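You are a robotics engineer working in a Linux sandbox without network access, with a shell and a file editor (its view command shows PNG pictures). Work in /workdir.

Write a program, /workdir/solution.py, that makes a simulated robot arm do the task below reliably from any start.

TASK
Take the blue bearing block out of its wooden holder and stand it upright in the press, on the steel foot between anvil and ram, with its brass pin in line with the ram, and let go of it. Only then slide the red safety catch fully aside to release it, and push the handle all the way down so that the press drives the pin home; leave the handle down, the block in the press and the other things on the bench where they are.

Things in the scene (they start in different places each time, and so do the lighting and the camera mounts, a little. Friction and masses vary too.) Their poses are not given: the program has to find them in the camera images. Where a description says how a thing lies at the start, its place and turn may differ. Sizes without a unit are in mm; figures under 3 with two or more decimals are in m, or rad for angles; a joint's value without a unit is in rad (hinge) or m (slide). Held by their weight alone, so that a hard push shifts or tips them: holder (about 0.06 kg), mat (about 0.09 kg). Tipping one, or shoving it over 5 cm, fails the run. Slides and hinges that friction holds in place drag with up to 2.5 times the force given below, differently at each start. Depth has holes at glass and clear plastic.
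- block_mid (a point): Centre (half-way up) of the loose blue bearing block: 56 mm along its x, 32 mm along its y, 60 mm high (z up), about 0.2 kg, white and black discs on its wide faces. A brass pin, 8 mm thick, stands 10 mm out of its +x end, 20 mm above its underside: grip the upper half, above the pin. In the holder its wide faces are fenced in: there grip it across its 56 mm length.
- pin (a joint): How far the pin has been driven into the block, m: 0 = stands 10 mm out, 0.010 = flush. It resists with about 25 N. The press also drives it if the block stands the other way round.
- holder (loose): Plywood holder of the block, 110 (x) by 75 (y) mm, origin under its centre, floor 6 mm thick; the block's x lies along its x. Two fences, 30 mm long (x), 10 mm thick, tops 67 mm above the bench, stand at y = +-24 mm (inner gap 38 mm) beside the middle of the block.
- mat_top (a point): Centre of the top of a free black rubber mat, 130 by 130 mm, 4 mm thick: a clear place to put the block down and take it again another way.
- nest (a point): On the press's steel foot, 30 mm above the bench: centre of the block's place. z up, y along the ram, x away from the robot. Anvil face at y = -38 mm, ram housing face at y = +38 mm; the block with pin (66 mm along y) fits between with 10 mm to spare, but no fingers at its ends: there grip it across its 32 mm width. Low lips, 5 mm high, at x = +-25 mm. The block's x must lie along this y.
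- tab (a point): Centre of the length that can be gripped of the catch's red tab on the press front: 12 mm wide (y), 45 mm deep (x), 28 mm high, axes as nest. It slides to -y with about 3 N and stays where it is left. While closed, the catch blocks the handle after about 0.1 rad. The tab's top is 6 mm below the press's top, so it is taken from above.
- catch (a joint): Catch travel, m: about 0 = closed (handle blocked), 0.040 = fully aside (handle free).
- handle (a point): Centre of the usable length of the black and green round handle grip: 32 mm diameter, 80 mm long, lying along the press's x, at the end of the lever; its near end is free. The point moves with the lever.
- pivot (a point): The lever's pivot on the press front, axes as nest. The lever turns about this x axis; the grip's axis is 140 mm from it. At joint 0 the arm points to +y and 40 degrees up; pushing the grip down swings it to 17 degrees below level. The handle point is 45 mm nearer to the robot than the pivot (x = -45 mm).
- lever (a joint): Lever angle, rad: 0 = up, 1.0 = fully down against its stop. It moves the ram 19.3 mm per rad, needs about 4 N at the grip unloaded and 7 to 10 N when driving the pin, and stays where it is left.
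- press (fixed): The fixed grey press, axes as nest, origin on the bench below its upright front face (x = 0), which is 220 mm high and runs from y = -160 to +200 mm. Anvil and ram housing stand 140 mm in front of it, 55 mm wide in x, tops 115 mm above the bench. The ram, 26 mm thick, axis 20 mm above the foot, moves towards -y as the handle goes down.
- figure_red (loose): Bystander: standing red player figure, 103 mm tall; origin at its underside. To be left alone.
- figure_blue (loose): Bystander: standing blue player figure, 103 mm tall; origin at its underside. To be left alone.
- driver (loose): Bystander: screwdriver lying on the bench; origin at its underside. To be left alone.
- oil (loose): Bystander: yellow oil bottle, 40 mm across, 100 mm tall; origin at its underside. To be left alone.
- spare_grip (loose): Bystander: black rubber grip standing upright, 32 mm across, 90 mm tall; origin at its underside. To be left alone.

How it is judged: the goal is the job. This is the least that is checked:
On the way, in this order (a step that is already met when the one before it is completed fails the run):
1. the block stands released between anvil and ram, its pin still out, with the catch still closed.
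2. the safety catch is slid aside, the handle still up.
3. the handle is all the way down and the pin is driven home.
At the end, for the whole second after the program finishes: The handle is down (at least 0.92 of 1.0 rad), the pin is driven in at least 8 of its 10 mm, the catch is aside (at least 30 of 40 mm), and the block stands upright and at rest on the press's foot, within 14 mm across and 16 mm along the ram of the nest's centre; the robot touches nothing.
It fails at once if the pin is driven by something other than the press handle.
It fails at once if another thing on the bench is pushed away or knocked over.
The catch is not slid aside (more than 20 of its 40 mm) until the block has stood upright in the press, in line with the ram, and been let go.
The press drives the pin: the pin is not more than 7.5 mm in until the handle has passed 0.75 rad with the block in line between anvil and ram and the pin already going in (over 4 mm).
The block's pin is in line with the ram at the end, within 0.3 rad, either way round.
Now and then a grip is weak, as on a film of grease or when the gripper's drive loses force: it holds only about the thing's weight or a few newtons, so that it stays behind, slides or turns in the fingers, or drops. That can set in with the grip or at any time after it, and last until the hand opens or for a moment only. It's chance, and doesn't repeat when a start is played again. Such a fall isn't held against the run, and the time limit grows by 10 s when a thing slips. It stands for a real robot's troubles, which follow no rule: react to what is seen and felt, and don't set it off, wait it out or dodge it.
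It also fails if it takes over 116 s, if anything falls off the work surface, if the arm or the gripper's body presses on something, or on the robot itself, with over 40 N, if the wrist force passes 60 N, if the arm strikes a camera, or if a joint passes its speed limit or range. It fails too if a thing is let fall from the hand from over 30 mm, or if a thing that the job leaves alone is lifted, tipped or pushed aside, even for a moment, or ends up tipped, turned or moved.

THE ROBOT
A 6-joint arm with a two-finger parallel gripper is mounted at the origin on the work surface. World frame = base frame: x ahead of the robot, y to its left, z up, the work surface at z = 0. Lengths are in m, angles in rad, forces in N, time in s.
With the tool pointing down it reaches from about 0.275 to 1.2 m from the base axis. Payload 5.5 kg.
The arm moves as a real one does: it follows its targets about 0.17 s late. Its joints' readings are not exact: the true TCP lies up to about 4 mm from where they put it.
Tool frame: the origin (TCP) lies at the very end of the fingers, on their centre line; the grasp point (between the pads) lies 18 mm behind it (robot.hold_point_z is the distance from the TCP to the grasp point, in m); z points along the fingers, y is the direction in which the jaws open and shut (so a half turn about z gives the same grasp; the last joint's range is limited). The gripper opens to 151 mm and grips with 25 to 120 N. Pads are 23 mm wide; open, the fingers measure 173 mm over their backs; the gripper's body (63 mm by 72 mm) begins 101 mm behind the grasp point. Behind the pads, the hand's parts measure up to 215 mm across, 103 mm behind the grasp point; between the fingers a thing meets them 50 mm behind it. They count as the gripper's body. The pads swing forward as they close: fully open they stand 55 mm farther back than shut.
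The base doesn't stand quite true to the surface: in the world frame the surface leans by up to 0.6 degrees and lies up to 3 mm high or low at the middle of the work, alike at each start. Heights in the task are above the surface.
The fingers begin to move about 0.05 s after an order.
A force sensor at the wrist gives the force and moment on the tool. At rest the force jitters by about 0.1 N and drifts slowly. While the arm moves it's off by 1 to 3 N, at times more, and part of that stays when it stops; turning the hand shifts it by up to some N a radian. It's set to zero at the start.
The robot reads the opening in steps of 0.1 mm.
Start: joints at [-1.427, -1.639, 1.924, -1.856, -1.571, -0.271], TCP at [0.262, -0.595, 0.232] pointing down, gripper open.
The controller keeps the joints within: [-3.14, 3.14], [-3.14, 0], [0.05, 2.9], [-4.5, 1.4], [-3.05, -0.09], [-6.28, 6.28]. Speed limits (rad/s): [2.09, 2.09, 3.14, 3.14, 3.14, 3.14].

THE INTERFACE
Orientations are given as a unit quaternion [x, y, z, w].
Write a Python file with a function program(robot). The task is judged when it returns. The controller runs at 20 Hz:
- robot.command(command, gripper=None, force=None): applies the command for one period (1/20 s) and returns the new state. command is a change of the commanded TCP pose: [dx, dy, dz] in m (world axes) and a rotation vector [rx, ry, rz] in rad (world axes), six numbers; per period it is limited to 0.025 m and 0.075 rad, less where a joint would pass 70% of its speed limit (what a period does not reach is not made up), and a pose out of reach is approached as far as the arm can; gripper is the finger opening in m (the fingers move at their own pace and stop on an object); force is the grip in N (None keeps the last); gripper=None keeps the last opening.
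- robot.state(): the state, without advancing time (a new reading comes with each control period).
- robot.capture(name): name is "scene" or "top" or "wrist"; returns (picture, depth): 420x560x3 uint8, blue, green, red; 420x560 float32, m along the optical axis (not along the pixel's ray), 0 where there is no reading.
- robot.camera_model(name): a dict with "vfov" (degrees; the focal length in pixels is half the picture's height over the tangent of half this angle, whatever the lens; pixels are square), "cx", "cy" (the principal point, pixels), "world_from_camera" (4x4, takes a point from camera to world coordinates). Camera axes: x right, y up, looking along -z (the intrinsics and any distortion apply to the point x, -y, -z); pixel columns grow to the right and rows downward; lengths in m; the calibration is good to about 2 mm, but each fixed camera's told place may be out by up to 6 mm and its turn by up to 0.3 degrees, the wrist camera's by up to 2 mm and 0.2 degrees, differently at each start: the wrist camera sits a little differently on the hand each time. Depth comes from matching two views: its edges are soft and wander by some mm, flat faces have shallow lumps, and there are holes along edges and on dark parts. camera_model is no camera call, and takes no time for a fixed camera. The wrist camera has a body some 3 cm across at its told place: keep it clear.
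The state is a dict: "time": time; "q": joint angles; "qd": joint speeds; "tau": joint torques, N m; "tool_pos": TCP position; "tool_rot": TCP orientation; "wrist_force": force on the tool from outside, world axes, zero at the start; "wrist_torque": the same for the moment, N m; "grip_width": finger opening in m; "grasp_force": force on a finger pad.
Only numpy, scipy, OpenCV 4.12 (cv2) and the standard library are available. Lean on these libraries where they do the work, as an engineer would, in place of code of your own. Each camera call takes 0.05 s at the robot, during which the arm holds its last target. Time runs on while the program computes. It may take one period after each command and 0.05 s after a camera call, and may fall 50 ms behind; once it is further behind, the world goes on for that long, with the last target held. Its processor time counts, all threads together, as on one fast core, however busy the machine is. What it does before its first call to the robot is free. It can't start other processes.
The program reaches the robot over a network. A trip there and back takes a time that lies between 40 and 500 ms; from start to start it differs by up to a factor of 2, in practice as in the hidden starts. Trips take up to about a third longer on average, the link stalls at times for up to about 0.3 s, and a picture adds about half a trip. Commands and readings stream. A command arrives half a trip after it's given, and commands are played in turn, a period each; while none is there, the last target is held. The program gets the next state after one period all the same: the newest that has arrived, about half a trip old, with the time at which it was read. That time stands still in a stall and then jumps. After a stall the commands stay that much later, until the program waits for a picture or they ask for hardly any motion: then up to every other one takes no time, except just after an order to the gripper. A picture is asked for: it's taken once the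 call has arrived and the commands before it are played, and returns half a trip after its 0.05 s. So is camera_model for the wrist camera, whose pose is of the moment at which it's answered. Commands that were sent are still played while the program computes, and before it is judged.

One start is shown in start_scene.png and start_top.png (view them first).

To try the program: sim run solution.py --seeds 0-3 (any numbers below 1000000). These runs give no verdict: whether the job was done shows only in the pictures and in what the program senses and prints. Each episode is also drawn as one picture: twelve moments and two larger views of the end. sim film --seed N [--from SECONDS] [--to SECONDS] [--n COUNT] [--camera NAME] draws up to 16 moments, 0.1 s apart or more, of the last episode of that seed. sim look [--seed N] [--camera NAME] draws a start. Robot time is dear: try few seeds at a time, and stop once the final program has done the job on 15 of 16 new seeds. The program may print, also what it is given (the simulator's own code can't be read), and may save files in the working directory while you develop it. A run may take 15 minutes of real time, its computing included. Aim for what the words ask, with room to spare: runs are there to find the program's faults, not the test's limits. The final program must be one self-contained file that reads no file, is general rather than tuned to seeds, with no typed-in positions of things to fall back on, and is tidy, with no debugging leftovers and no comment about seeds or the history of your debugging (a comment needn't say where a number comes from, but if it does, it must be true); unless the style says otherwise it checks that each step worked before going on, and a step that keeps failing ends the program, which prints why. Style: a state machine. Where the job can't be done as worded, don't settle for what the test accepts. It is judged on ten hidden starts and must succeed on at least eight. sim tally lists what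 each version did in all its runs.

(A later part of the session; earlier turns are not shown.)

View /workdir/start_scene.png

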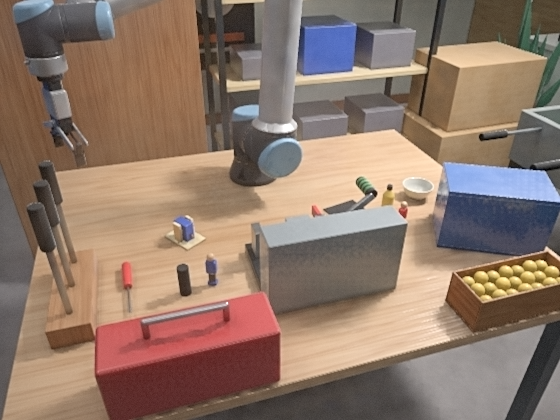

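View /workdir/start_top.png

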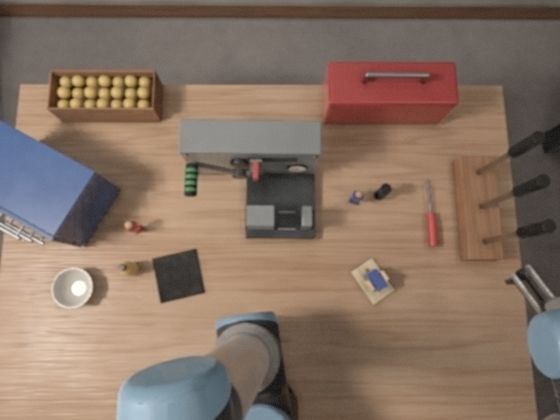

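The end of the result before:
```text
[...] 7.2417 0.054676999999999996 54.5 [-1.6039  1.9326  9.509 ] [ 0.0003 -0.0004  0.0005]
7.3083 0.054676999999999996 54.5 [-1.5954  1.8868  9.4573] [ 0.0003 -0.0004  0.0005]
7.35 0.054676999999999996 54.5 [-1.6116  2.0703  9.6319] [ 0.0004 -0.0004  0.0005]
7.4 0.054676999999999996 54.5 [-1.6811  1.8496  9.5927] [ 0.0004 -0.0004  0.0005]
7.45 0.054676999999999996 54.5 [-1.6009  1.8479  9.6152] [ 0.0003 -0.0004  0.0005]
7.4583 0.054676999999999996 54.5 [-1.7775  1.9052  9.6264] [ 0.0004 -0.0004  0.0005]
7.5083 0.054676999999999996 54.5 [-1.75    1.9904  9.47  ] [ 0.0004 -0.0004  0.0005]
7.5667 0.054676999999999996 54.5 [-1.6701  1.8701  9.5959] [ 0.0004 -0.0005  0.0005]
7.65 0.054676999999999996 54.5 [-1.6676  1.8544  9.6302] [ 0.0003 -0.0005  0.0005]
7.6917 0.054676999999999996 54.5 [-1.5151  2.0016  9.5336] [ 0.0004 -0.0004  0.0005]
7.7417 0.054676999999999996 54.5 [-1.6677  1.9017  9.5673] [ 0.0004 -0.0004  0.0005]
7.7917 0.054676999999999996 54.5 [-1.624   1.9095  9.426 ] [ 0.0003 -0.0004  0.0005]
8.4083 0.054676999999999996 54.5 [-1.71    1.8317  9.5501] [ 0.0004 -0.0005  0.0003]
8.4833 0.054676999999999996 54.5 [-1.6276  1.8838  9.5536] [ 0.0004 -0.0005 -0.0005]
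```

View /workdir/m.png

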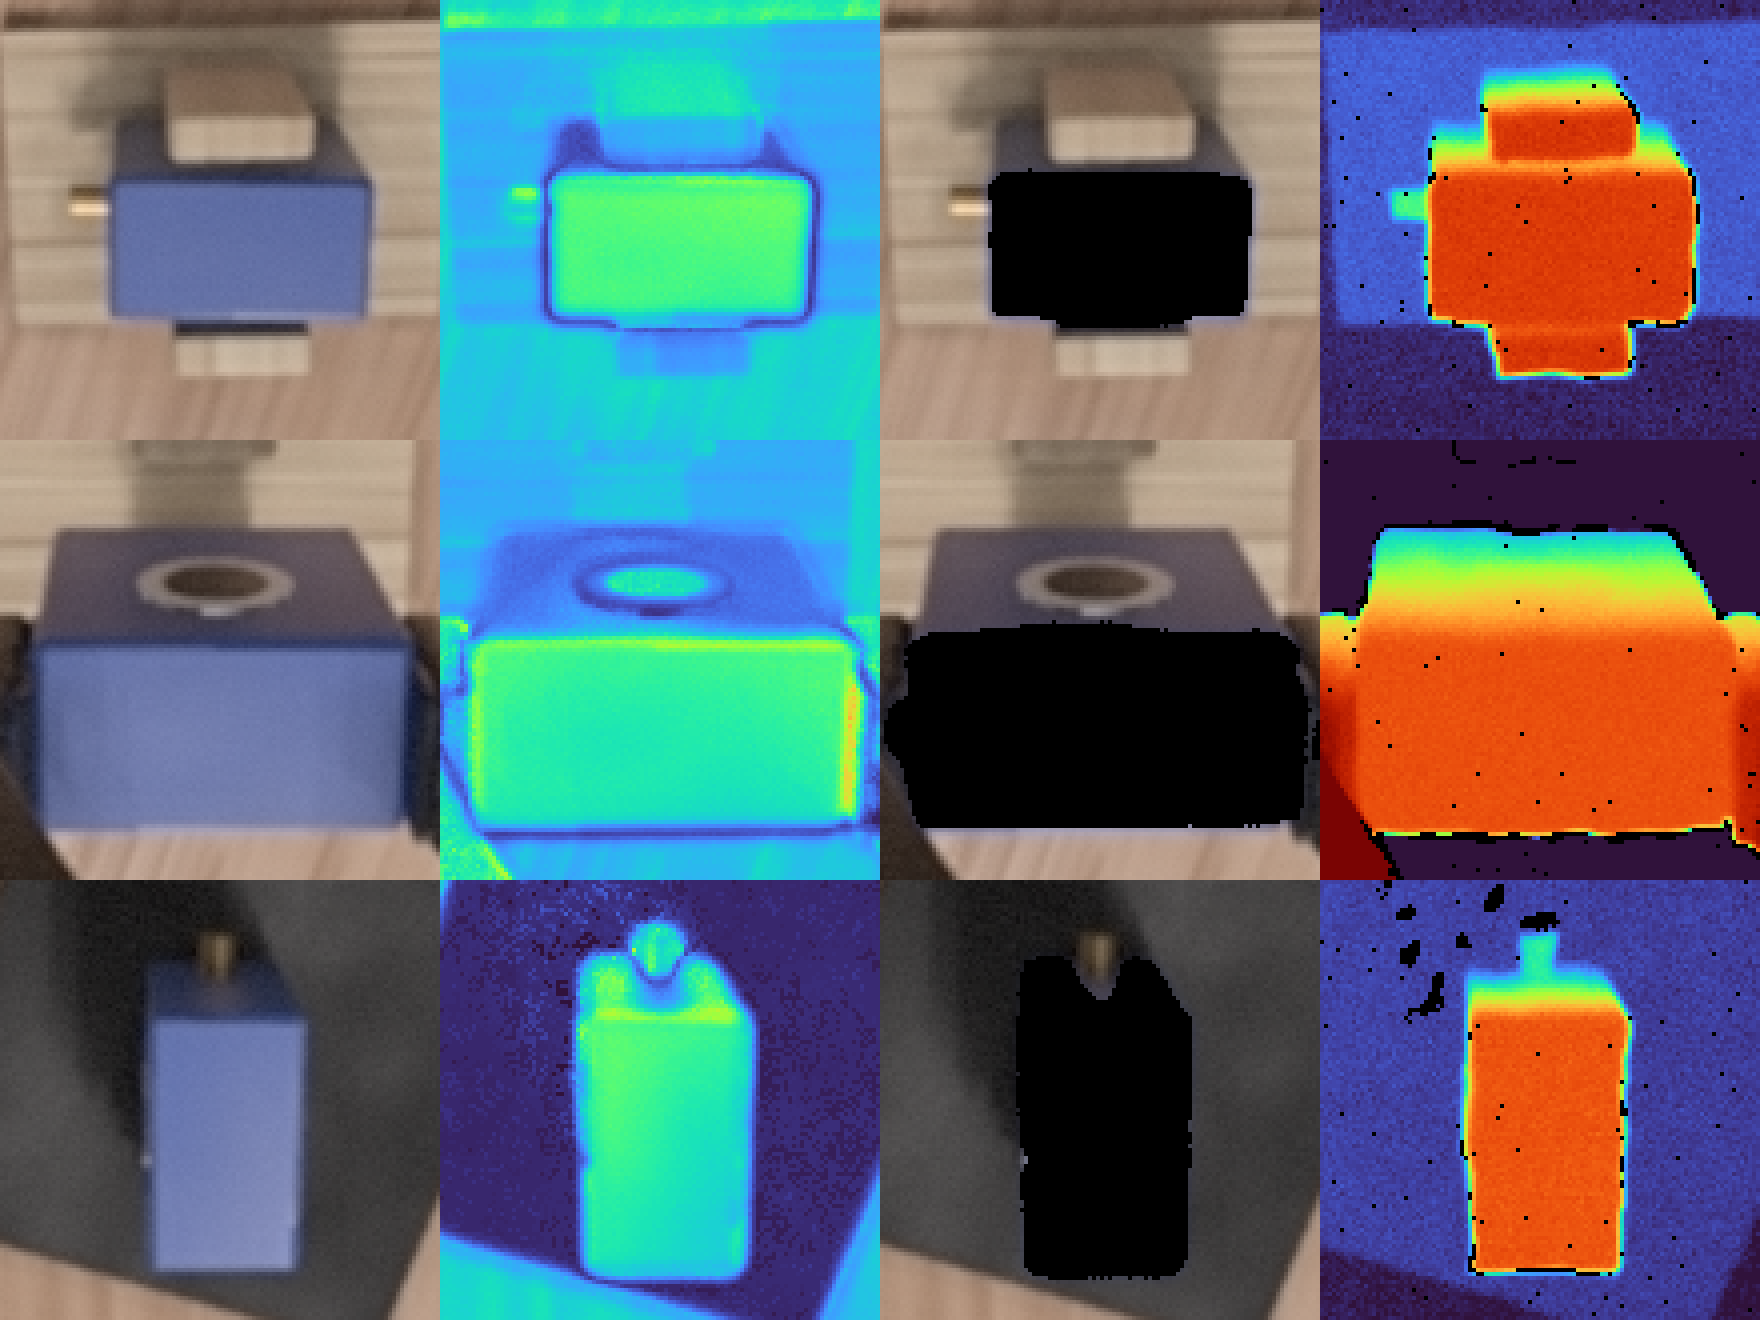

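```bash
cd /workdir; cat > solution.py <<'E'
"""Load the bearing block into the press, release the catch and press the pin home.

The job is a state machine (class Job). The top camera gives the rough layout and a height map;
whatever is touched is first measured with the wrist camera. Each time the block has left the hand
it is looked at again, and how it lies decides the next grip, which also covers slips and falls.

A hand pose is [x, y, z, lean x, lean y, yaw]: the hand points down, is turned by yaw and is then
leant by the horizontal rotation vector (lean x, lean y). Units are m, rad, N and s.
"""
from collections import Counter, deque, namedtuple
from itertools import product

import cv2
import numpy as np
from numpy.linalg import norm
from scipy import ndimage
from scipy.optimize import least_squares
from scipy.spatial.transform import Rotation

X, Y, UP = np.eye(3)

# Robot
PERIOD = 0.05
FAST, CARRY, SLOW = 0.28, 0.20, 0.09
CREEP = 0.0025                          # contact is stiff and is reported late
TURN_SPEED = 1.1
YAW_LIMIT = 5.1
MIN_RADIUS = 0.31
WRIST_LENGTH = 0.41                     # roughly, from the TCP to the wrist's centre
CAMERA_IN_HAND = np.array([0.0865, -0.0144, -0.223])
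FINGER_LINK = 0.080                     # radius of the arc on which the pads swing
GRIP_FORCE = 30.0
BUMP_FORCE = 22.0
LOOK_OPENING = 0.10
LOOK_HEIGHT = 0.135

# Block
BLOCK = np.array([0.056, 0.032, 0.060])
PIN_LENGTH = 0.010
PIN_Z = -0.010
CARRY_CLEARANCE = 0.028                 # low, so that a block that drops is unlikely to tumble

# Press
PRESS_HEIGHT = 0.220
ANVIL_HEIGHT = 0.115
TAB_HEIGHT = 0.214
TAB_WIDTH = 0.012
CATCH_TRAVEL = 0.040
LEVER_LENGTH = 0.140
LEVER_RISE = np.radians(40)
HANDLE_RADIUS = 0.016


class StepFailed(Exception):
    """A step did not have the effect that it should have had."""


# ---------------------------------------------------------------- geometry

class Frame:
    """A rigid transform; the columns of rot are its axes."""

    def __init__(self, pos, rot):
        self.pos, self.rot = np.array(pos, float), np.array(rot, float)

    def __matmul__(self, other):
        return Frame(self.world(other.pos), self.rot @ other.rot)

    def inverse(self):
        return Frame(-self.pos @ self.rot, self.rot.T)

    def world(self, points):
        return np.asarray(points) @ self.rot.T + self.pos

    def local(self, points):
        return (points - self.pos) @ self.rot

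    @property
    def yaw(self):
        return heading(self.rot[:, 0])


def unit(vector):
    return vector / norm(vector)


def heading(vector):
    return np.arctan2(vector[1], vector[0])


def wrap(angle, period=2 * np.pi):
    return (angle + period / 2) % period - period / 2


def turn(rotation_vector):
    return Rotation.from_rotvec(rotation_vector).as_matrix()


def swing(start, end):
    """Rotation vector of the shortest turn from one unit vector to another."""
    axis = np.cross(start, end)
    return axis / max(norm(axis), 1e-9) * np.arctan2(norm(axis), start @ end)


def hand_frame(pose):
    return Frame(pose[:3], turn([pose[3], pose[4], 0]) @ turn(pose[5] * UP) @ np.diag([1, -1, -1]))


def hand_pose(pos, approach, camera_side, near_yaw):
    """Pose with the fingers along approach and the camera to camera_side, wound near a yaw."""
    lean = swing(-UP, approach)
    yaw = near_yaw + wrap(heading(turn(-lean) @ camera_side) - near_yaw)
    if abs(yaw) > YAW_LIMIT:
        yaw -= np.sign(yaw) * 2 * np.pi
    return np.r_[pos, lean[:2], yaw]


def shifted(pose, offset):
    return np.r_[pose[:3] + offset, pose[3:]]


def raised_to(pose, height):
    return shifted(pose, max(height - pose[2], 0) * UP)


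def finger_setback(opening):
    """How far the finger tips stand behind the TCP."""
    return FINGER_LINK - np.sqrt(FINGER_LINK ** 2 - (opening / 2) ** 2)


def in_reach(pose):
    wrist = hand_frame(pose).world([0, 0, -WRIST_LENGTH])
    return min(norm(pose[:2]), norm(wrist[:2])) > MIN_RADIUS - 0.02


def box_points(low, high, step):
    axes = [np.linspace(a, b, int((b - a) / step) + 2) for a, b in zip(low, high)]
    return np.stack(np.meshgrid(*axes), -1).reshape(-1, 3)


def hand_points(opening, shut_to):
    """Points filling the room that the hand takes as it closes, in the tool frame."""
    half = opening / 2
    return np.vstack([
        box_points([-0.012, -half - 0.011, -0.055], [0.012, half + 0.011, -finger_setback(shut_to)], 0.008),
        box_points([-0.021, -half - 0.032, -0.150], [0.021, half + 0.032, -0.062], 0.016),
        box_points([-0.040, -0.045, -0.280], [0.040, 0.045, -0.120], 0.030),
        box_points([-0.065, -0.065, -0.450], [0.065, 0.065, -0.280], 0.045),
        box_points(CAMERA_IN_HAND - 0.025, CAMERA_IN_HAND + 0.025, 0.025)])


def underside(block):
    """Height of the block's lowest point, its pin included."""
    pin_tip = block.world([BLOCK[0] / 2 + PIN_LENGTH, 0, PIN_Z])
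    return min(block.pos[2] - abs(block.rot[2]) @ BLOCK / 2, pin_tip[2])


def top_axis(block):
    """Index and direction of the block's axis that points most nearly up."""
    index = int(np.argmax(abs(block.rot[2])))
    return index, block.rot[:, index] * np.sign(block.rot[2, index])


# ---------------------------------------------------------------- seeing

class View:
    """A picture with a world point for each pixel."""

    def __init__(self, picture, depth, model):
        matrix = np.asarray(model["world_from_camera"])
        self.camera = Frame(matrix[:3, 3], matrix[:3, :3] * [1, -1, -1])
        self.focal = depth.shape[0] / 2 / np.tan(np.radians(model["vfov"]) / 2)
        self.centre = np.array([model["cx"], model["cy"]])
        across = (np.arange(depth.shape[1]) - model["cx"]) / self.focal
        down = (np.arange(depth.shape[0]) - model["cy"]) / self.focal
        right, below, ahead = self.camera.rot.T
        self.rays = np.float32(np.outer(across, right) + ahead) + np.float32(np.outer(down, below))[:, None]
        self.points = self.rays * depth[..., None] + np.float32(self.camera.pos)
        self.depth, self.valid = depth, depth > 0
        spread = cv2.morphologyEx(cv2.medianBlur(depth, 3), cv2.MORPH_GRADIENT, np.ones((3, 3)))
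        self.solid = self.valid & (spread < 0.008)          # leaves out the soft edges
        self.picture = picture
        self.hue, self.saturation, self.value = cv2.split(cv2.cvtColor(picture, cv2.COLOR_BGR2HSV))

    def coloured(self, hue, tolerance, saturation):
        off = abs((self.hue.astype(np.int16) - hue + 90) % 180 - 90)
        return (off <= tolerance) & (self.saturation > saturation) & (self.value > 35)

    def depth_behind(self, points):
        """How far behind each world point the seen surface lies; NaN where that is unknown."""
        local = self.camera.local(points)
        columns, rows = (local[:, :2] / local[:, 2:] * self.focal + self.centre).T
        seen = ndimage.map_coordinates(self.depth, [rows, columns], order=0)
        return np.where(seen > 0, seen - local[:, 2], np.nan)

    def onto_plane(self, mask, point, normal):
        """Where the rays of the masked pixels meet a plane."""
        rays = self.rays[mask]
        return self.camera.pos + rays * ((point - self.camera.pos) @ normal / (rays @ normal))[:, None]


def blobs(mask, least, bridge=3, trim=1):
    """A mask's connected parts, largest first, with small holes bridged and thin spurs trimmed."""
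    mask = cv2.morphologyEx(mask.astype(np.uint8), cv2.MORPH_CLOSE, np.ones((bridge, bridge)))
    mask = cv2.morphologyEx(mask, cv2.MORPH_OPEN, np.ones((trim, trim)))
    _, labels, stats, _ = cv2.connectedComponentsWithStats(mask, connectivity=4)
    areas = stats[1:, cv2.CC_STAT_AREA]
    return [labels == i + 1 for i in np.argsort(-areas) if areas[i] >= least]


def largest_blob(mask, least, name, **cleaning):
    parts = blobs(mask, least, **cleaning)
    if not parts:
        raise StepFailed(f"cannot see the {name}")
    return parts[0]


def rectangle(points):
    """Centre, heading of the long side and (length, width) of the rectangle round planar points."""
    points = points[:, :2]
    _, (a, b), degrees = cv2.minAreaRect(np.float32(points))
    angle = np.radians(degrees + (90 if a < b else 0))
    axes = turn(angle * UP)[:2, :2]
    low, high = np.percentile(points @ axes, [1, 99], axis=0)
    return axes @ (low + high) / 2, angle, (high - low) / 0.98


def main_plane(points, tolerance):
    """A point and the upward normal of the plane that holds most of the points."""
    points = np.float64(points[::len(points) // 1200 + 1])
    a, b, c = points[np.random.default_rng(0).integers(len(points), size=(3, 60))]
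    normals = np.cross(b - a, c - a) + 1e-12
    normals /= norm(normals, axis=1, keepdims=True)
    near = abs(points @ normals.T - (a * normals).sum(1)) < tolerance
    inliers = near[:, near.sum(0).argmax()]
    for _ in range(3):
        centre = points[inliers].mean(0)
        normal = np.linalg.eigh(np.cov(points[inliers].T))[1][:, 0]
        inliers = abs((points - centre) @ normal) < tolerance
    return centre, normal * np.copysign(1, normal[2])


def find_nest(view, region, yaw, least):
    """Middle of the gap between the tops of anvil and ram housing, which make up region."""
    axes = turn(yaw * UP)
    tops = [view.points[part & region] @ axes for part in blobs(region, least, trim=3)[:2]]
    if len(tops) < 2:
        raise StepFailed("cannot see the anvil and the ram housing")
    anvil, housing = sorted((np.percentile(top, [1, 99], axis=0) for top in tops), key=lambda box: box[0, 1])
    if not 0.068 < housing[0, 1] - anvil[1, 1] < 0.095:
        raise StepFailed("the gap between anvil and ram housing looks wrong")
    middle = (anvil + housing).mean(0) / 2
    return axes @ [middle[0], (anvil[1, 1] + housing[0, 1]) / 2, middle[2]]


def find_block_patch(view):
    """Mask of the blue patch that is the block: low, of its size, and with no figure's head on it."""
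    low = view.valid & (view.points[..., 2] > -0.01) & (view.points[..., 2] < 0.135)
    things = view.points[low & (view.points[..., 2] > 0.04)]
    for part in blobs(view.coloured(114, 16, 55), 50):
        points = view.points[part & low]
        if len(points) < 0.7 * part.sum():
            continue
        area = np.sum((view.depth[part] / view.focal) ** 2)
        above = things[norm(things[:, :2] - np.median(points[:, :2], axis=0), axis=1) < 0.015, 2]
        headed = np.sum(above > np.percentile(points[:, 2], 95) + 0.012) > 0.1 * len(above)
        if 0.0008 < area < 0.007 and not headed:
            return part & low
    raise StepFailed("cannot see the block")


def pin_evidence(view, block):
    """From 1, where the depth shows a pin where this pose has it, to -1, where it shows empty room."""
    end = BLOCK[0] / 2
    pin = box_points([end + 0.005, -0.002, PIN_Z - 0.002], [end + 0.008, 0.002, PIN_Z + 0.002], 0.002)
    behind = view.depth_behind(block.world(pin))
    return np.mean(abs(behind + 0.003) < 0.005) - np.mean(behind > 0.005)


def fit_block(view, patch, expected_rot):
    """The block's frame, from the face that shows best; the pin and the discs tell its sides apart."""
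    centre, normal = main_plane(view.points[patch], 0.0015)
    normal *= np.sign(normal @ (view.camera.pos - centre))
    offsets = view.points - np.float32(centre)
    in_plane = view.valid & (abs(offsets @ np.float32(normal)) < 0.003) & (norm(offsets, axis=2) < 0.06)
    bluish = view.picture[..., 0] > 1.08 * view.picture[..., 2]
    face = largest_blob(in_plane & bluish, 300, "block's face", trim=5)
    plane = Frame(centre, turn(swing(UP, normal)))
    flat = plane.local(view.onto_plane(face, centre, normal))
    middle, angle, size = rectangle(flat)
    size += 0.002                                           # lost along the soft edges
    towards_disc = plane.rot @ np.r_[middle - flat[:, :2].mean(0), 0] * (size[1] > 0.045)
    plane = plane @ Frame([*middle, 0], turn(angle * UP))

    choices = []
    for axes in np.round(Rotation.create_group("O").as_matrix()):
        extent = abs(axes) @ BLOCK
        misfit = norm(extent[:2] - size)
        if misfit < 0.009:
            block = plane @ Frame([0, 0, -extent[2] / 2], axes)
            score = (2 * pin_evidence(view, block) - misfit / 0.01
                     + np.clip(towards_disc @ block.rot[:, 2] / 0.001, -1, 1)
                     + 0.25 * np.trace(expected_rot.T @ block.rot) + 0.25 * block.rot[2, 2])
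            choices.append((score, block))
    if not choices:
        raise StepFailed(f"a blue face of {np.round(size * 1000)} mm does not match the block")
    return max(choices, key=lambda choice: choice[0])[1]


def find_tab(view, press):
    """Middle of the near top edge of the red tab, in the press's frame."""
    points = press.local(view.points[view.coloured(0, 6, 85) & view.valid])
    points = points[(abs(points - [-0.045, 0, TAB_HEIGHT]) < [0.045, 0.12, 0.012]).all(1)]
    if len(points) < 100:
        raise StepFailed("cannot see the catch's tab")
    top = points[points[:, 2] > np.percentile(points[:, 2], 80) - 0.0025]
    return np.array([np.percentile(top[:, 0], 2), np.percentile(top[:, 1], [5, 95]).mean(), np.median(top[:, 2])])


def find_handle(view, press):
    """Centre of the green-ringed grip, in the press's frame."""
    points = press.local(view.points[view.coloured(62, 20, 50) & view.solid])
    points = points[(abs(points - [-0.075, 0.16, 0.18]) < [0.06, 0.10, 0.12]).all(1)]
    if len(points) < 100:
        raise StepFailed("cannot see the handle")
    axis = least_squares(lambda centre: norm(points[:, 1:] - centre, axis=1) - HANDLE_RADIUS,
                         np.median(points[:, 1:], axis=0) - [0, HANDLE_RADIUS], loss="soft_l1", f_scale=0.001).x
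    return np.r_[np.percentile(points[:, 0], [3, 97]).mean(), axis]


class HeightMap:
    """Height of what stands on each small square of the bench."""
    CELL, CORNER, SHAPE = 0.0025, np.array([-0.1, -0.9]), (480, 720)

    def __init__(self, heights):
        self.heights = heights

    @classmethod
    def cells(cls, points):
        index = ((points[:, :2] - cls.CORNER) / cls.CELL).astype(int)
        return tuple(np.clip(index, 0, np.subtract(cls.SHAPE, 1)).T)

    @classmethod
    def of(cls, points):
        heights = np.full(cls.SHAPE, -1, np.float32)
        points = points[np.argsort(points[:, 2])]
        heights[cls.cells(points)] = np.maximum(points[:, 2], 0)
        return cls(heights)

    def widened(self, margin):
        size = 2 * round(margin / self.CELL) + 1
        disc = cv2.getStructuringElement(cv2.MORPH_ELLIPSE if size > 3 else cv2.MORPH_RECT, (size, size))
        return HeightMap(np.maximum(cv2.dilate(self.heights, disc), 0))

    def refined(self, view, hand, block):
        """This map with the block's surroundings, but not the block, as the wrist camera sees them."""
        points = view.points[view.solid]
        points = points[norm(points[:, :2] - block.pos[:2], axis=1) < 0.14]
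        on_hand = (abs(hand.local(points) - [0, 0, -0.2]) < [0.045, 0.12, 0.205]).all(1)
        local = block.local(points)
        on_block = (abs(local) < BLOCK / 2 + 0.005).all(1)
        on_pin = norm(local - [(BLOCK[0] + PIN_LENGTH) / 2, 0, PIN_Z], axis=1) < 0.013
        close = self.of(points[~(on_hand | on_block | on_pin)]).heights
        rough = self.heights.copy()
        (row,), (column,) = self.cells(block.pos[None])
        cv2.circle(rough, (int(column), int(row)), round(0.07 / self.CELL), 0, cv2.FILLED)
        return HeightMap(np.where(close < 0, rough, close))

    def least_height(self, body, start, end=None):
        """Lowest TCP height at which points fixed to the hand clear the map, at a pose or on a way."""
        end = start if end is None else end
        count = int(norm(end[:2] - start[:2]) / 0.012 + norm(end[3:] - start[3:]) / 0.15)
        heights = []
        for pose in np.linspace(end, start, count + 1):
            points = hand_frame(pose).world(body)
            heights.append(pose[2] + np.max(self.heights[self.cells(points)] - points[:, 2]))
        return max(heights)


# ---------------------------------------------------------------- moving

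class Arm:
    """Smooth, force-guarded motion of the hand."""

    def __init__(self, robot):
        self.robot = robot
        self.state = robot.state()
        self.pose = self.measured_pose(0.0)
        self.trail = deque([self.pose], maxlen=40)
        self.opening = self.state["grip_width"]
        self.held_width = None

    @property
    def force(self):
        return np.asarray(self.state["wrist_force"])

    def measured_pose(self, near_yaw):
        rot = Rotation.from_quat(self.state["tool_rot"]).as_matrix()
        return hand_pose(self.state["tool_pos"], rot[:, 2], rot[:, 0], near_yaw)

    def look(self, camera="wrist"):
        picture, depth = self.robot.capture(camera)
        return View(picture, depth, self.robot.camera_model(camera))

    def step(self, pose):
        rotation = Rotation.from_matrix(hand_frame(pose).rot @ hand_frame(self.pose).rot.T).as_rotvec()
        self.state = self.robot.command(np.r_[pose[:3] - self.pose[:3], rotation], self.opening, GRIP_FORCE)
        self.pose = pose
        self.trail.append(pose)

    def wait(self, seconds, until=lambda: False):
        """Hold still; tells whether the condition came true in time."""
        self.step(self.pose)
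        deadline = self.state["time"] + seconds
        while not until() and self.state["time"] < deadline:
            self.step(self.pose)
        return until()

    def path(self, waypoints, speed):
        """One pose a period through the waypoints, with the corners, start and stop rounded."""
        knots = np.array([self.pose, *waypoints])
        legs = np.diff(knots, axis=0)
        durations = np.hypot(norm(legs[:, :3], axis=1) / speed, norm(legs[:, 3:], axis=1) / TURN_SPEED / 1.3)
        times = np.r_[0, np.cumsum(durations + 1e-6)]
        window = np.hanning(11 if speed > SLOW else 7)
        margin = (len(window) // 2 - 1) * PERIOD
        clock = np.arange(PERIOD - margin, times[-1] + margin + PERIOD, PERIOD)
        poses = np.column_stack([np.interp(clock, times, values) for values in knots.T])
        return ndimage.convolve1d(poses, window / window.sum(), axis=0, mode="nearest")

    def move(self, *waypoints, speed=FAST, force_limit=BUMP_FORCE, settle=True):
        force_limit = max(force_limit, norm(self.force) + 8)
        for pose in self.path(waypoints, speed):
            self.step(pose)
            self.check(force_limit)
        if settle:
            self.settle(force_limit)

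    def settle(self, force_limit):
        """Wait for the arm to arrive, and make up for any motion that the controller cut short."""
        goal = self.pose

        def arrived():
            self.check(force_limit)
            error = self.measured_pose(goal[5]) - goal
            return norm(error[:3]) < 0.0012 and norm(error[3:]) < 0.006

        for _ in range(3):
            if self.wait(1.5, arrived):
                return
            self.pose = self.measured_pose(goal[5])
            self.move(goal, speed=SLOW, force_limit=force_limit, settle=False)
        raise StepFailed("the arm does not reach its target")

    def check(self, force_limit):
        if norm(self.force) > force_limit:
            self.back_off(0.003)
            raise StepFailed("the hand met something")
        if self.held_width and self.state["grip_width"] < self.held_width - 0.006:
            self.brake()
            raise StepFailed("the block slipped out of the hand")

    def brake(self):
        velocity = self.trail[-1] - self.trail[-2]
        for share in (0.75, 0.5, 0.25):
            self.step(self.pose + share * velocity)

    def back_off(self, distance):
        """Put the target, which runs ahead of the arm, behind the place where the arm is."""
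        here = self.measured_pose(self.pose[5])
        goal = shifted(here, distance * unit(here[:3] - self.pose[:3] + 1e-5 * self.force))
        for pose in np.linspace(self.pose, goal, int(norm(goal[:3] - self.pose[:3]) / 0.015) + 2)[1:]:
            self.step(pose)
        self.wait(0.4)

    def feel(self, goal, rise, speed=CREEP):
        """Creep towards goal until the opposing force has risen by rise; tells whether it did."""
        way = goal[:3] - self.pose[:3]
        before = self.force
        for pose in np.linspace(self.pose, goal, int(norm(way) / speed / PERIOD) + 2)[1:]:
            self.step(pose)
            if (before - self.force) @ unit(way) > rise:
                self.back_off(0.0007)
                return True
        return False

    def open(self, opening):
        self.opening, self.held_width = opening, None
        self.wait(1.5, lambda: abs(self.state["grip_width"] - opening) < 0.002)

    def close_on(self, width):
        self.opening = 0.0
        self.wait(1.2, lambda: self.state["grasp_force"] > GRIP_FORCE / 2)
        self.wait(0.1)
        if abs(self.state["grip_width"] - width) > 0.006:
            raise StepFailed(f"the fingers closed to {self.state['grip_width'] * 1000:.0f} mm")
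        self.held_width = self.state["grip_width"]


# ---------------------------------------------------------------- grips

Grip = namedtuple("Grip", "pose width opening for_press")


def grips_on(block, near_yaw):
    """Ways to take the block, the most useful first."""
    x, _, z = block.rot.T
    top_index, top = top_axis(block)

    def across(index, tips, approach, camera_side=None, for_press=False):
        side = np.cross(block.rot[:, index], approach)
        tcp = tips + approach * finger_setback(BLOCK[index])
        poses = [hand_pose(tcp, approach, s, near_yaw) for s in (side, -side)
                 if camera_side is None or s @ camera_side > 0]
        pose = min(poses, key=lambda pose: abs(pose[5] - near_yaw))
        return [Grip(pose, BLOCK[index], BLOCK[index] + play, for_press) for play in (0.026, 0.012)]

    if top_index == 2 and z[2] > 0:
        yield from across(1, block.pos + 0.002 * z, -z, camera_side=x, for_press=True)
    else:
        # Held over an edge, the block can be turned by a quarter and put down again.
        rising = 0 if top_index == 2 else 2
        index = 3 - top_index - rising
        tips = block.pos + (0.007 * z - 0.001 * top if index == 0 else 0)
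        yield from across(index, tips, -unit(UP + block.rot[:, rising]), camera_side=UP)
    for approach, depth, index in product((-top, -UP), (0.027, 0.021, 0.014), (1, 2, 0)):
        over_pin = index == 0 and top @ z < -0.5 and depth > 0.015
        if index != top_index and depth < BLOCK[top_index] - 0.008 and not over_pin:
            beside_pin = 0.011 * z if (index, top_index) == (0, 1) else 0
            yield from across(index, block.pos + (BLOCK[top_index] / 2 - depth) * top + beside_pin, approach)


# ---------------------------------------------------------------- the job

class Job:
    """The state machine. A state is a method that returns the name of the next one."""

    # state: (state to go to when it fails, how often it may be entered)
    STATES = {
        "survey": ("survey", 3),
        "locate_block": ("search_block", 14),
        "search_block": ("search_block", 4),
        "measure_nest": ("measure_nest", 3),
        "pick": ("let_go", 8),
        "put_on_mat": ("let_go", 6),
        "put_in_press": ("let_go", 4),
        "let_go": ("let_go", 7),
        "measure_controls": ("measure_controls", 3),
        "slide_catch": ("slide_catch", 3),
        "push_handle": ("push_handle", 3),
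        "check_result": ("check_result", 2),
    }

    def __init__(self, robot):
        self.arm = Arm(robot)
        self.home = self.arm.pose
        self.bench = self.bench_wide = self.bench_close = None      # height maps
        self.press = self.nest = self.block = None                  # frames in the world
        self.in_hand = None                                         # the block in the tool frame
        self.mat = self.grip = None
        self.tab = self.tab_closed = self.pivot = None              # points in the press's frame
        self.lever = 0.0

    def run(self):
        state, visits, reason = "survey", Counter(), "the block does not end up as it should"
        while state != "done":
            fallback, allowed = self.STATES[state]
            visits[state] += 1
            if visits[state] > allowed:
                print(f"Giving up after {allowed} tries of {state}: {reason}")
                return
            print(f"{self.arm.state['time']:5.1f} s  {state}")
            try:
                state = getattr(self, state)()
            except StepFailed as failure:
                print(f"{self.arm.state['time']:5.1f} s  {state} failed: {failure}")
                state, reason = fallback, failure
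        print("Done: the block is in the press and the handle is down.")

    # ---- states

    def survey(self):
        """Find press, nest, mat and block roughly, and map the bench, from the top camera."""
        view = self.arm.look("top")
        x, y, z = np.moveaxis(view.points, -1, 0)
        area = view.valid & (x > 0.1) & (np.hypot(x, y) > MIN_RADIUS) & (z > -0.02)
        centre, normal = main_plane(view.points[area & (z < 0.02)], 0.003)
        height = (view.points - centre) @ normal

        level = area & (abs(height - PRESS_HEIGHT) < 0.008) & (view.saturation < 60)
        for part in blobs(level, 1500, trim=5):
            middle, angle, size = rectangle(view.points[part & level])
            if abs(size[0] - 0.36) < 0.03 and size[1] < 0.13:
                break
        else:
            raise StepFailed("cannot see the press")
        axes = turn(wrap(angle - np.pi / 2, np.pi) * UP)
        self.press = Frame(np.r_[middle, 0] - axes @ [size[1] / 2, 0.020, 0], axes)

        ahead = (abs(self.press.local(view.points)[..., :2] - [-0.14, 0]) < [0.045, 0.18]).all(2)
        tops = area & ahead & (abs(height - ANVIL_HEIGHT) < 0.012)
        self.rough_nest = Frame(find_nest(view, tops, self.press.yaw, 40) * [1, 1, 0], axes)

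        flat = view.valid & (abs(height) < 0.015)
        dark = (flat | ~view.valid) & (view.value < 0.6 * np.median(view.value[flat])) & (view.saturation < 65)
        for part in blobs(dark, 800, trim=5):
            middle, _, size = rectangle(view.onto_plane(part, centre, normal))
            if norm(size - 0.13) < 0.03:
                break
        else:
            raise StepFailed("cannot see the mat")
        self.mat = np.r_[middle, 0.004]

        things = area & (height > 0.012) & (height < 0.42) & (np.hypot(x - self.home[0], y - self.home[1]) > 0.15)
        self.bench = HeightMap.of(np.c_[x[things], y[things], height[things]]).widened(0.0025)
        self.bench_wide = self.bench.widened(0.0175)
        self.spot_block(view)
        return "locate_block"

    def locate_block(self):
        """Look at the block from close above, and decide what to do with it."""
        self.arm.opening = LOOK_OPENING
        for _ in range(2):
            view = self.look_down_at(self.block)
            self.block = fit_block(view, find_block_patch(view), self.block.rot)
            if norm(self.block.pos[:2] - self.arm.pose[:2]) < 0.04 and pin_evidence(view, self.block) > 0.2:
                break
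        tilt = swing(top_axis(self.block)[1], UP)
        if norm(tilt) < 0.06:
            self.block.rot = turn(tilt) @ self.block.rot
        if self.block_is_seated():
            return "measure_controls"

        self.bench_close = self.bench.refined(view, hand_frame(self.arm.pose), self.block)
        self.grip = next((grip for grip in grips_on(self.block, self.arm.pose[5])
                          if self.has_room(grip, self.bench_close)), None)
        if self.grip is None:
            raise StepFailed("there is no room to grip the block where it lies")
        return "measure_nest" if self.grip.for_press and self.nest is None else "pick"

    def search_block(self):
        """Take the arm out of the top camera's way and look for the block on the whole bench."""
        self.travel(np.r_[self.home[:5], self.arm.pose[5]])
        self.spot_block(self.arm.look("top"))
        return "locate_block"

    def measure_nest(self):
        """Measure the nest with the hand turned as for loading, so that the camera's errors cancel."""
        nest = self.rough_nest
        self.arm.opening = self.grip.opening
        self.travel(self.upright_pose(nest.world([0, -0.06, 0.16]), nest.rot[:, 1]))
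        view = self.arm.look()
        local = nest.local(view.points)
        tops = view.valid & (abs(local - [0, 0.025, ANVIL_HEIGHT]) < [0.05, 0.12, 0.012]).all(2)
        middle = find_nest(view, tops, nest.yaw, 400)
        foot = view.solid & (abs(local - [0, 0, 0.03]) < [0.014, 0.025, 0.012]).all(2)
        if foot.sum() < 100:
            raise StepFailed("cannot see the press's foot")
        self.nest = Frame([*middle[:2], np.median(view.points[foot, 2])], nest.rot)
        return "pick"

    def pick(self):
        """Grip the block, lift it a little and check that it came along."""
        arm, grip = self.arm, self.grip
        arm.opening = grip.opening
        self.travel(shifted(grip.pose, -0.035 * hand_frame(grip.pose).rot[:, 2]), descend=True)
        arm.move(grip.pose, speed=SLOW)
        arm.close_on(grip.width)
        self.in_hand = gripped = hand_frame(arm.pose).inverse() @ self.block
        arm.move(shifted(arm.pose, CARRY_CLEARANCE * UP), speed=SLOW)
        self.look_in_hand()
        if abs(self.in_hand.pos[2] - gripped.pos[2]) > 0.006:
            raise StepFailed("the block slid in the fingers")
        return "put_in_press" if grip.for_press else "put_on_mat"

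    def put_on_mat(self):
        """Put the block on the mat so that the next grip takes it further."""
        place = self.place_on_mat()
        self.carry(shifted(place, CARRY_CLEARANCE * UP))
        self.set_down(self.surface_below(self.look_in_hand()))
        return "locate_block"

    def put_in_press(self):
        """Slide the block in from the front, pin towards the ram, stand it on the foot and check it."""
        arm = self.arm
        front, over_lips = -0.105 * self.nest.rot[:, 0], 0.018 * UP
        self.carry(shifted(self.place_in_press(), front))
        self.look_in_hand()
        above = shifted(self.place_in_press(), over_lips)
        arm.move(shifted(above, 0.8 * front), above, speed=SLOW)
        self.look_in_hand()
        self.set_down(self.nest.pos[2], self.place_in_press())
        arm.move(raised_to(arm.pose, LOOK_HEIGHT))
        view = arm.look()
        self.block = fit_block(view, find_block_patch(view), self.block.rot)
        if not self.block_is_seated():
            raise StepFailed("the block does not stand right in the press")
        return "measure_controls"

    def let_go(self):
        """After a slip or a bump: put down what is still in the hand, and free the hand."""
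        arm = self.arm
        if self.in_hand is not None:
            self.block = hand_frame(arm.measured_pose(arm.pose[5])) @ self.in_hand
            arm.wait(0.4)
            if arm.state["grip_width"] > arm.held_width - 0.006:
                view = arm.look()
                try:
                    self.fit_in_hand(view)
                except StepFailed as failure:
                    print(f"         {failure}: putting it down by feel")
                    self.block = hand_frame(shifted(arm.pose, -0.015 * UP)) @ self.in_hand
                self.set_down(self.surface_below(view), search=0.02)
        arm.open(max(arm.opening, self.grip.opening))
        self.in_hand = None
        return "locate_block"

    def measure_controls(self):
        """Measure the tab and, from the raised handle, the lever's pivot."""
        view = self.look_at_controls()
        local = self.press.local(view.points)
        face = view.valid & (abs(local - [0, 0.02, 0.13]) < [0.015, 0.17, 0.075]).all(2)
        if face.sum() < 1000:
            raise StepFailed("cannot see the press's front")
        normal = main_plane(local[face], 0.001)[1]
        self.press.rot = turn(np.clip(wrap(heading(normal), np.pi), -0.04, 0.04) * UP) @ self.press.rot
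        self.tab = self.tab_closed = find_tab(view, self.press)
        self.pivot = find_handle(view, self.press) - LEVER_LENGTH * turn(LEVER_RISE * X) @ Y
        return "slide_catch"

    def slide_catch(self):
        """Take the tab between the fingers from above and slide it to its stop."""
        arm, play = self.arm, 0.006
        arm.opening = TAB_WIDTH + 2 * play

        def at(y):
            point = [self.tab[0] + 0.016, y, self.tab[2] - 0.016]
            return self.upright_pose(self.press.world(point), -self.press.rot[:, 0])

        stop = self.tab_closed[1] - CATCH_TRAVEL - play
        over_tab = shifted(at(self.tab[1]), 0.03 * UP)
        try:
            arm.move(raised_to(over_tab, arm.pose[2] - 0.02), over_tab)
            arm.move(at(self.tab[1]), speed=0.05, settle=False)
            arm.move(at(stop + 0.004), speed=0.035)
            arm.feel(at(stop - 0.004), rise=9.0)
        except StepFailed as failure:
            print(f"         {failure}")
        free = shifted(arm.pose, play / 2 * self.press.rot[:, 1])
        arm.move(free, raised_to(free, over_tab[2]), speed=SLOW, settle=False)
        self.tab = find_tab(self.look_at_controls(), self.press)
        travel = self.tab_closed[1] - self.tab[1]
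        print(f"         the catch is {travel * 1000:.1f} mm aside")
        if travel < CATCH_TRAVEL - 0.004:
            raise StepFailed("the catch is not fully aside")
        return "push_handle"

    def push_handle(self):
        """Push the grip round its arc with the shut fingers, which turn with it, up to its stop."""
        arm = self.arm
        arm.opening = 0.003

        def at(angle):
            _, along, above = turn((LEVER_RISE - angle) * X).T
            tips = self.press.world(self.pivot + LEVER_LENGTH * along + HANDLE_RADIUS * above)
            return hand_pose(tips, -self.press.rot @ above, -self.press.rot[:, 0], arm.pose[5])

        def arc(start, end):
            return [at(angle) for angle in np.linspace(start, end, 20)]

        start = at(self.lever - 0.15)
        try:
            arm.move(raised_to(start, arm.pose[2] - 0.02), start)
            arm.move(*arc(self.lever - 0.15, 0.96), speed=0.035, force_limit=38.0)
            arm.feel(at(1.05), rise=8.0)
        except StepFailed as failure:
            print(f"         {failure}")
        arm.move(shifted(arm.pose, -0.03 * hand_frame(arm.pose).rot[:, 2]), speed=SLOW, settle=False)
        offset = find_handle(self.look_at_controls(), self.press) - self.pivot
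        self.lever = LEVER_RISE - heading(offset[1:])
        print(f"         the handle is {self.lever:.2f} rad down")
        if self.lever < 0.96:
            raise StepFailed("the handle is not all the way down")
        return "check_result"

    def check_result(self):
        """The ram can only have gone all the way past an upright block by driving its pin in."""
        self.arm.opening = LOOK_OPENING
        self.travel(self.upright_pose(self.nest.world([0, 0, 0.22]), -self.press.rot[:, 0]))
        view = self.arm.look()
        self.block = fit_block(view, find_block_patch(view), self.block.rot)
        if not self.block_is_seated():
            raise StepFailed("the block no longer stands right in the press")
        return "done"

    # ---- looking

    def spot_block(self, view):
        """Take the block's rough place and turn from a distant view."""
        points = view.points[find_block_patch(view)]
        top = points[points[:, 2] > np.median(points[:, 2]) - 0.006]
        self.block = Frame(np.median(top, axis=0), turn(rectangle(top)[1] * UP))

    def look_down_at(self, block):
        """A view from a side from which both of the block's ends show."""
        length = block.rot[:, 2 if top_axis(block)[0] == 0 else 0]
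        yaw = self.arm.pose[5] + wrap(heading(length) + np.pi / 2 - self.arm.pose[5], np.pi)
        pose = self.upright_pose([*block.pos[:2], LOOK_HEIGHT], turn(yaw * UP) @ X)
        self.travel(shifted(pose, -CAMERA_IN_HAND[1] * hand_frame(pose).rot[:, 1]))
        return self.arm.look()

    def look_at_controls(self):
        self.travel(self.upright_pose(self.press.world([-0.04, 0.08, 0.30]), -self.press.rot[:, 0]))
        return self.arm.look()

    def look_in_hand(self):
        view = self.arm.look()
        self.fit_in_hand(view)
        return view

    def fit_in_hand(self, view):
        hand = hand_frame(self.arm.pose)
        expected = hand @ self.in_hand
        near = view.valid & (norm(view.points - np.float32(expected.pos), axis=2) < 0.06)
        patch = largest_blob(view.coloured(114, 16, 55) & near, 500, "block in the hand") & near
        self.block = fit_block(view, patch, expected.rot)
        self.in_hand = hand.inverse() @ self.block

    def surface_below(self, view):
        """Height of the surface round the held block."""
        points = view.points[view.solid]
        points = points[(norm(points[:, :2] - self.block.pos[:2], axis=1) < 0.06)
                        & (points[:, 2] < underside(self.block) + 0.005)]
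        if len(points) < 50:
            return underside(self.block)
        return np.percentile(points[:, 2], 70)

    def block_is_seated(self):
        if self.nest is None:
            return False
        block = self.nest.inverse() @ self.block
        in_place = (abs(block.pos - [0, 0, BLOCK[2] / 2]) < [0.007, 0.014, 0.004]).all()
        return in_place and block.rot[2, 2] > np.cos(0.09) and abs(block.rot[1, 0]) > np.cos(0.17)

    # ---- planning

    def upright_pose(self, pos, camera_side):
        return hand_pose(pos, -UP, camera_side, self.arm.pose[5])

    def pose_for(self, block):
        """The hand pose that brings the held block to a frame."""
        hand = block @ self.in_hand.inverse()
        return hand_pose(hand.pos, hand.rot[:, 2], hand.rot[:, 0], self.arm.pose[5])

    @staticmethod
    def has_room(grip, bench):
        body = hand_points(grip.opening + 0.004, grip.width)
        return in_reach(grip.pose) and bench.least_height(body, grip.pose) < grip.pose[2] - 0.001

    def place_in_press(self):
        seat = Frame([0, -PIN_LENGTH / 2, BLOCK[2] / 2], turn(np.pi / 2 * UP))
        pose = self.pose_for(self.nest @ seat)
        if norm(pose[3:5]) > 0.15 or self.in_hand.rot[0, 0] < 0:
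            raise StepFailed("the block has turned in the fingers")
        return pose

    def place_on_mat(self):
        """Hand pose for the block on the mat: upright if it can be, and turned to suit the next grip."""
        x, _, z = self.block.rot.T
        for top in (z, x, top_axis(self.block)[1]):
            level = turn(swing(top, UP)) @ self.block.rot
            choices = []
            for angle in np.radians(np.arange(0, 360, 15)):
                block = Frame(self.mat, turn(angle * UP) @ level)
                block.pos[2] += self.mat[2] - underside(block)
                pose = self.pose_for(block)
                if norm(pose[3:5]) > 1.05:
                    break
                then = next(grips_on(block, pose[5]))
                if self.has_room(self.grip._replace(pose=pose), self.bench_wide) and self.has_room(then, self.bench_wide):
                    to_press = abs(wrap(self.press.yaw + np.pi / 2 - then.pose[5])) * then.for_press
                    choices.append((norm(pose[3:] - self.arm.pose[3:]) + 1.5 * to_press, pose))
            if choices:
                return min(choices, key=lambda choice: choice[0])[1]
        raise StepFailed("there is no room to put the block on the mat")

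    def body(self):
        """Points of the hand, and of the block if it is held, in the tool frame."""
        width = self.arm.state["grip_width"]
        if self.in_hand is None:
            return hand_points(max(width, self.arm.opening), min(width, self.arm.opening))
        half = BLOCK / 2 - [0.002, 0.002, 0]
        return np.vstack([hand_points(width, width), self.in_hand.world(box_points(-half, half, 0.012))])

    # ---- moving

    def travel(self, goal, descend=False, speed=FAST):
        """Go over all that is in the way to goal; it ends above goal if need be, unless told to descend."""
        route = [self.arm.pose, goal]
        middle = (route[0] + goal) / 2
        if norm(middle[:2]) < MIN_RADIUS + 0.02 and norm(goal[:2] - route[0][:2]) > 0.15:
            route.insert(1, np.r_[unit(middle[:2]) * (MIN_RADIUS + 0.04), middle[2:]])
        body = self.body()
        height = max(self.bench_wide.least_height(body, *leg) for leg in zip(route, route[1:]))
        height += 0.02 if self.in_hand is None else CARRY_CLEARANCE
        self.arm.move(*(raised_to(pose, height) for pose in route), *([goal] if descend else []), speed=speed)

    def carry(self, goal):
        """Carry the block to goal, first drawing it out sideways if that lets it stay much lower."""
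        start, body = self.arm.pose, self.body()
        direct = self.bench_wide.least_height(body, start, goal)
        jaws = unit(hand_frame(start).rot[:, 1] * [1, 1, 0])
        exits = [shifted(start, distance * jaws) for distance in (0.10, -0.10, 0.13, -0.13)]
        for out in exits:
            if (in_reach(out) and self.bench_close.least_height(body, start, out) < start[2] - 0.01
                    and self.bench_wide.least_height(body, out, goal) < direct - 0.025):
                self.arm.move(out, speed=CARRY, settle=False)
                break
        self.travel(goal, descend=True, speed=CARRY)

    def set_down(self, surface, place=None, search=0.003):
        """Lower the held block until it touches, let go and draw the fingers back."""
        arm = self.arm
        if place is None:
            place = shifted(arm.pose, (surface - underside(self.block)) * UP)
        arm.move(shifted(place, min(0.003, arm.pose[2] - place[2]) * UP), speed=0.04)
        arm.feel(shifted(place, -search * UP), rise=1.5)
        self.block, self.in_hand = hand_frame(arm.pose) @ self.in_hand, None
        arm.open(self.grip.opening)
        arm.move(shifted(arm.pose, -0.03 * hand_frame(arm.pose).rot[:, 2]), speed=SLOW, settle=False)


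def program(robot):
    Job(robot).run()
E
cat > hook.py <<'E'

# ---- development hooks
import pickle as _pk
np.set_printoptions(precision=4,suppress=True,linewidth=160)
_D=dict(views=[],log=[],key=None)
def _save(): _pk.dump(_D['log'],open(f"/workdir/d/r{_D['key']}_log.pkl",'wb'))
def _look(self,camera='wrist'):
    p,d=self.robot.capture(camera);m=self.robot.camera_model(camera)
    if _D['key'] is None: _D['key']=int(p.sum())%100000;print('key',_D['key'])
    _pk.dump(((p,d),m,self.state),open(f"/workdir/d/r{_D['key']}_{len(_D['views']):02d}.pkl",'wb'));_D['views'].append(1)
    return View(p,d,m)
Arm.look=_look
_step=Arm.step
def _st(self,pose):
    _step(self,pose);s=self.state;_D['log'].append(np.r_[s['time'],pose,s['tool_pos'],s['wrist_force'],s['grip_width'],s['grasp_force']])
Arm.step=_st
_feel=Arm.feel
def _fe(self,goal,*a,**k):
    n=len(_D['log']);p=self.pose;f=self.force;r=_feel(self,goal,*a,**k);L=np.array(_D['log'][n:])
    print('           feel',r,'moved %.1f'%(1e3*norm(L[:,7:10]-p[:3],axis=1).max()),'f0 %.1f peak %.1f'%(norm(f),norm(L[:,10:13],axis=1).max()));return r
Arm.feel=_fe
_fb=fit_block
def fit_block(v,p,e):
    b=_fb(v,p,e);j=_D['job'];h=hand_frame(j.arm.pose).inverse()@b
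    print('           fit',len(_D['views'])-1,b.pos,'up',b.rot[2].round(2),'yaw %.2f pin %.2f'%(b.yaw,pin_evidence(v,b)),('hand %s'%(h.pos*1e3).round(1)) if j.in_hand else '',('nest %s'%(j.nest.local(b.pos)*1e3).round(1)) if j.nest and norm(j.nest.local(b.pos))<.06 else '');return b
def program(robot):
    j=_D['job']=Job(robot)
    try: j.run()
    finally:
        _save();print('nest',j.nest and j.press.local(j.nest.pos),'tab',j.tab_closed,'pivot',j.pivot)
E
cat solution.py hook.py > dev.py; sim run dev.py --seeds 0
```

```text
seed 0: stopped at 0.36 s: the program stopped with an error, or used up its computing time (0.36 s)
  peaks (forces smoothed over 0.04 s; joint_speed as a share of its limit): {'wrist_N': 0.02, 'joint_speed': 0.0}
  printed:
    Traceback (most recent call last):
      File "/workdir/dev.py", line 962, in program
        try: j.run()
             ~~~~~^^
      File "/workdir/dev.py", line 574, in run
        state = getattr(self, state)()
      File "/workdir/dev.py", line 592, in survey
        middle, angle, size = rectangle(view.points[part & level])
                              ~~~~~~~~~^^^^^^^^^^^^^^^^^^^^^^^^^^^
      File "/workdir/dev.py", line 221, in rectangle
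        _, (a, b), degrees = cv2.minAreaRect(np.float32(points))
                             ~~~~~~~~~~~~~~~^^^^^^^^^^^^^^^^^^^^
    cv2.error: OpenCV(4.12.0) /io/opencv/modules/imgproc/src/convhull.cpp:143: error: (-215:Assertion failed) total >= 0 && (depth == CV_32F || depth == CV_32S) in function 'convexHull'
    
      0.0 s  survey
    key 35478
    nest None tab None pivot None
1 run
```

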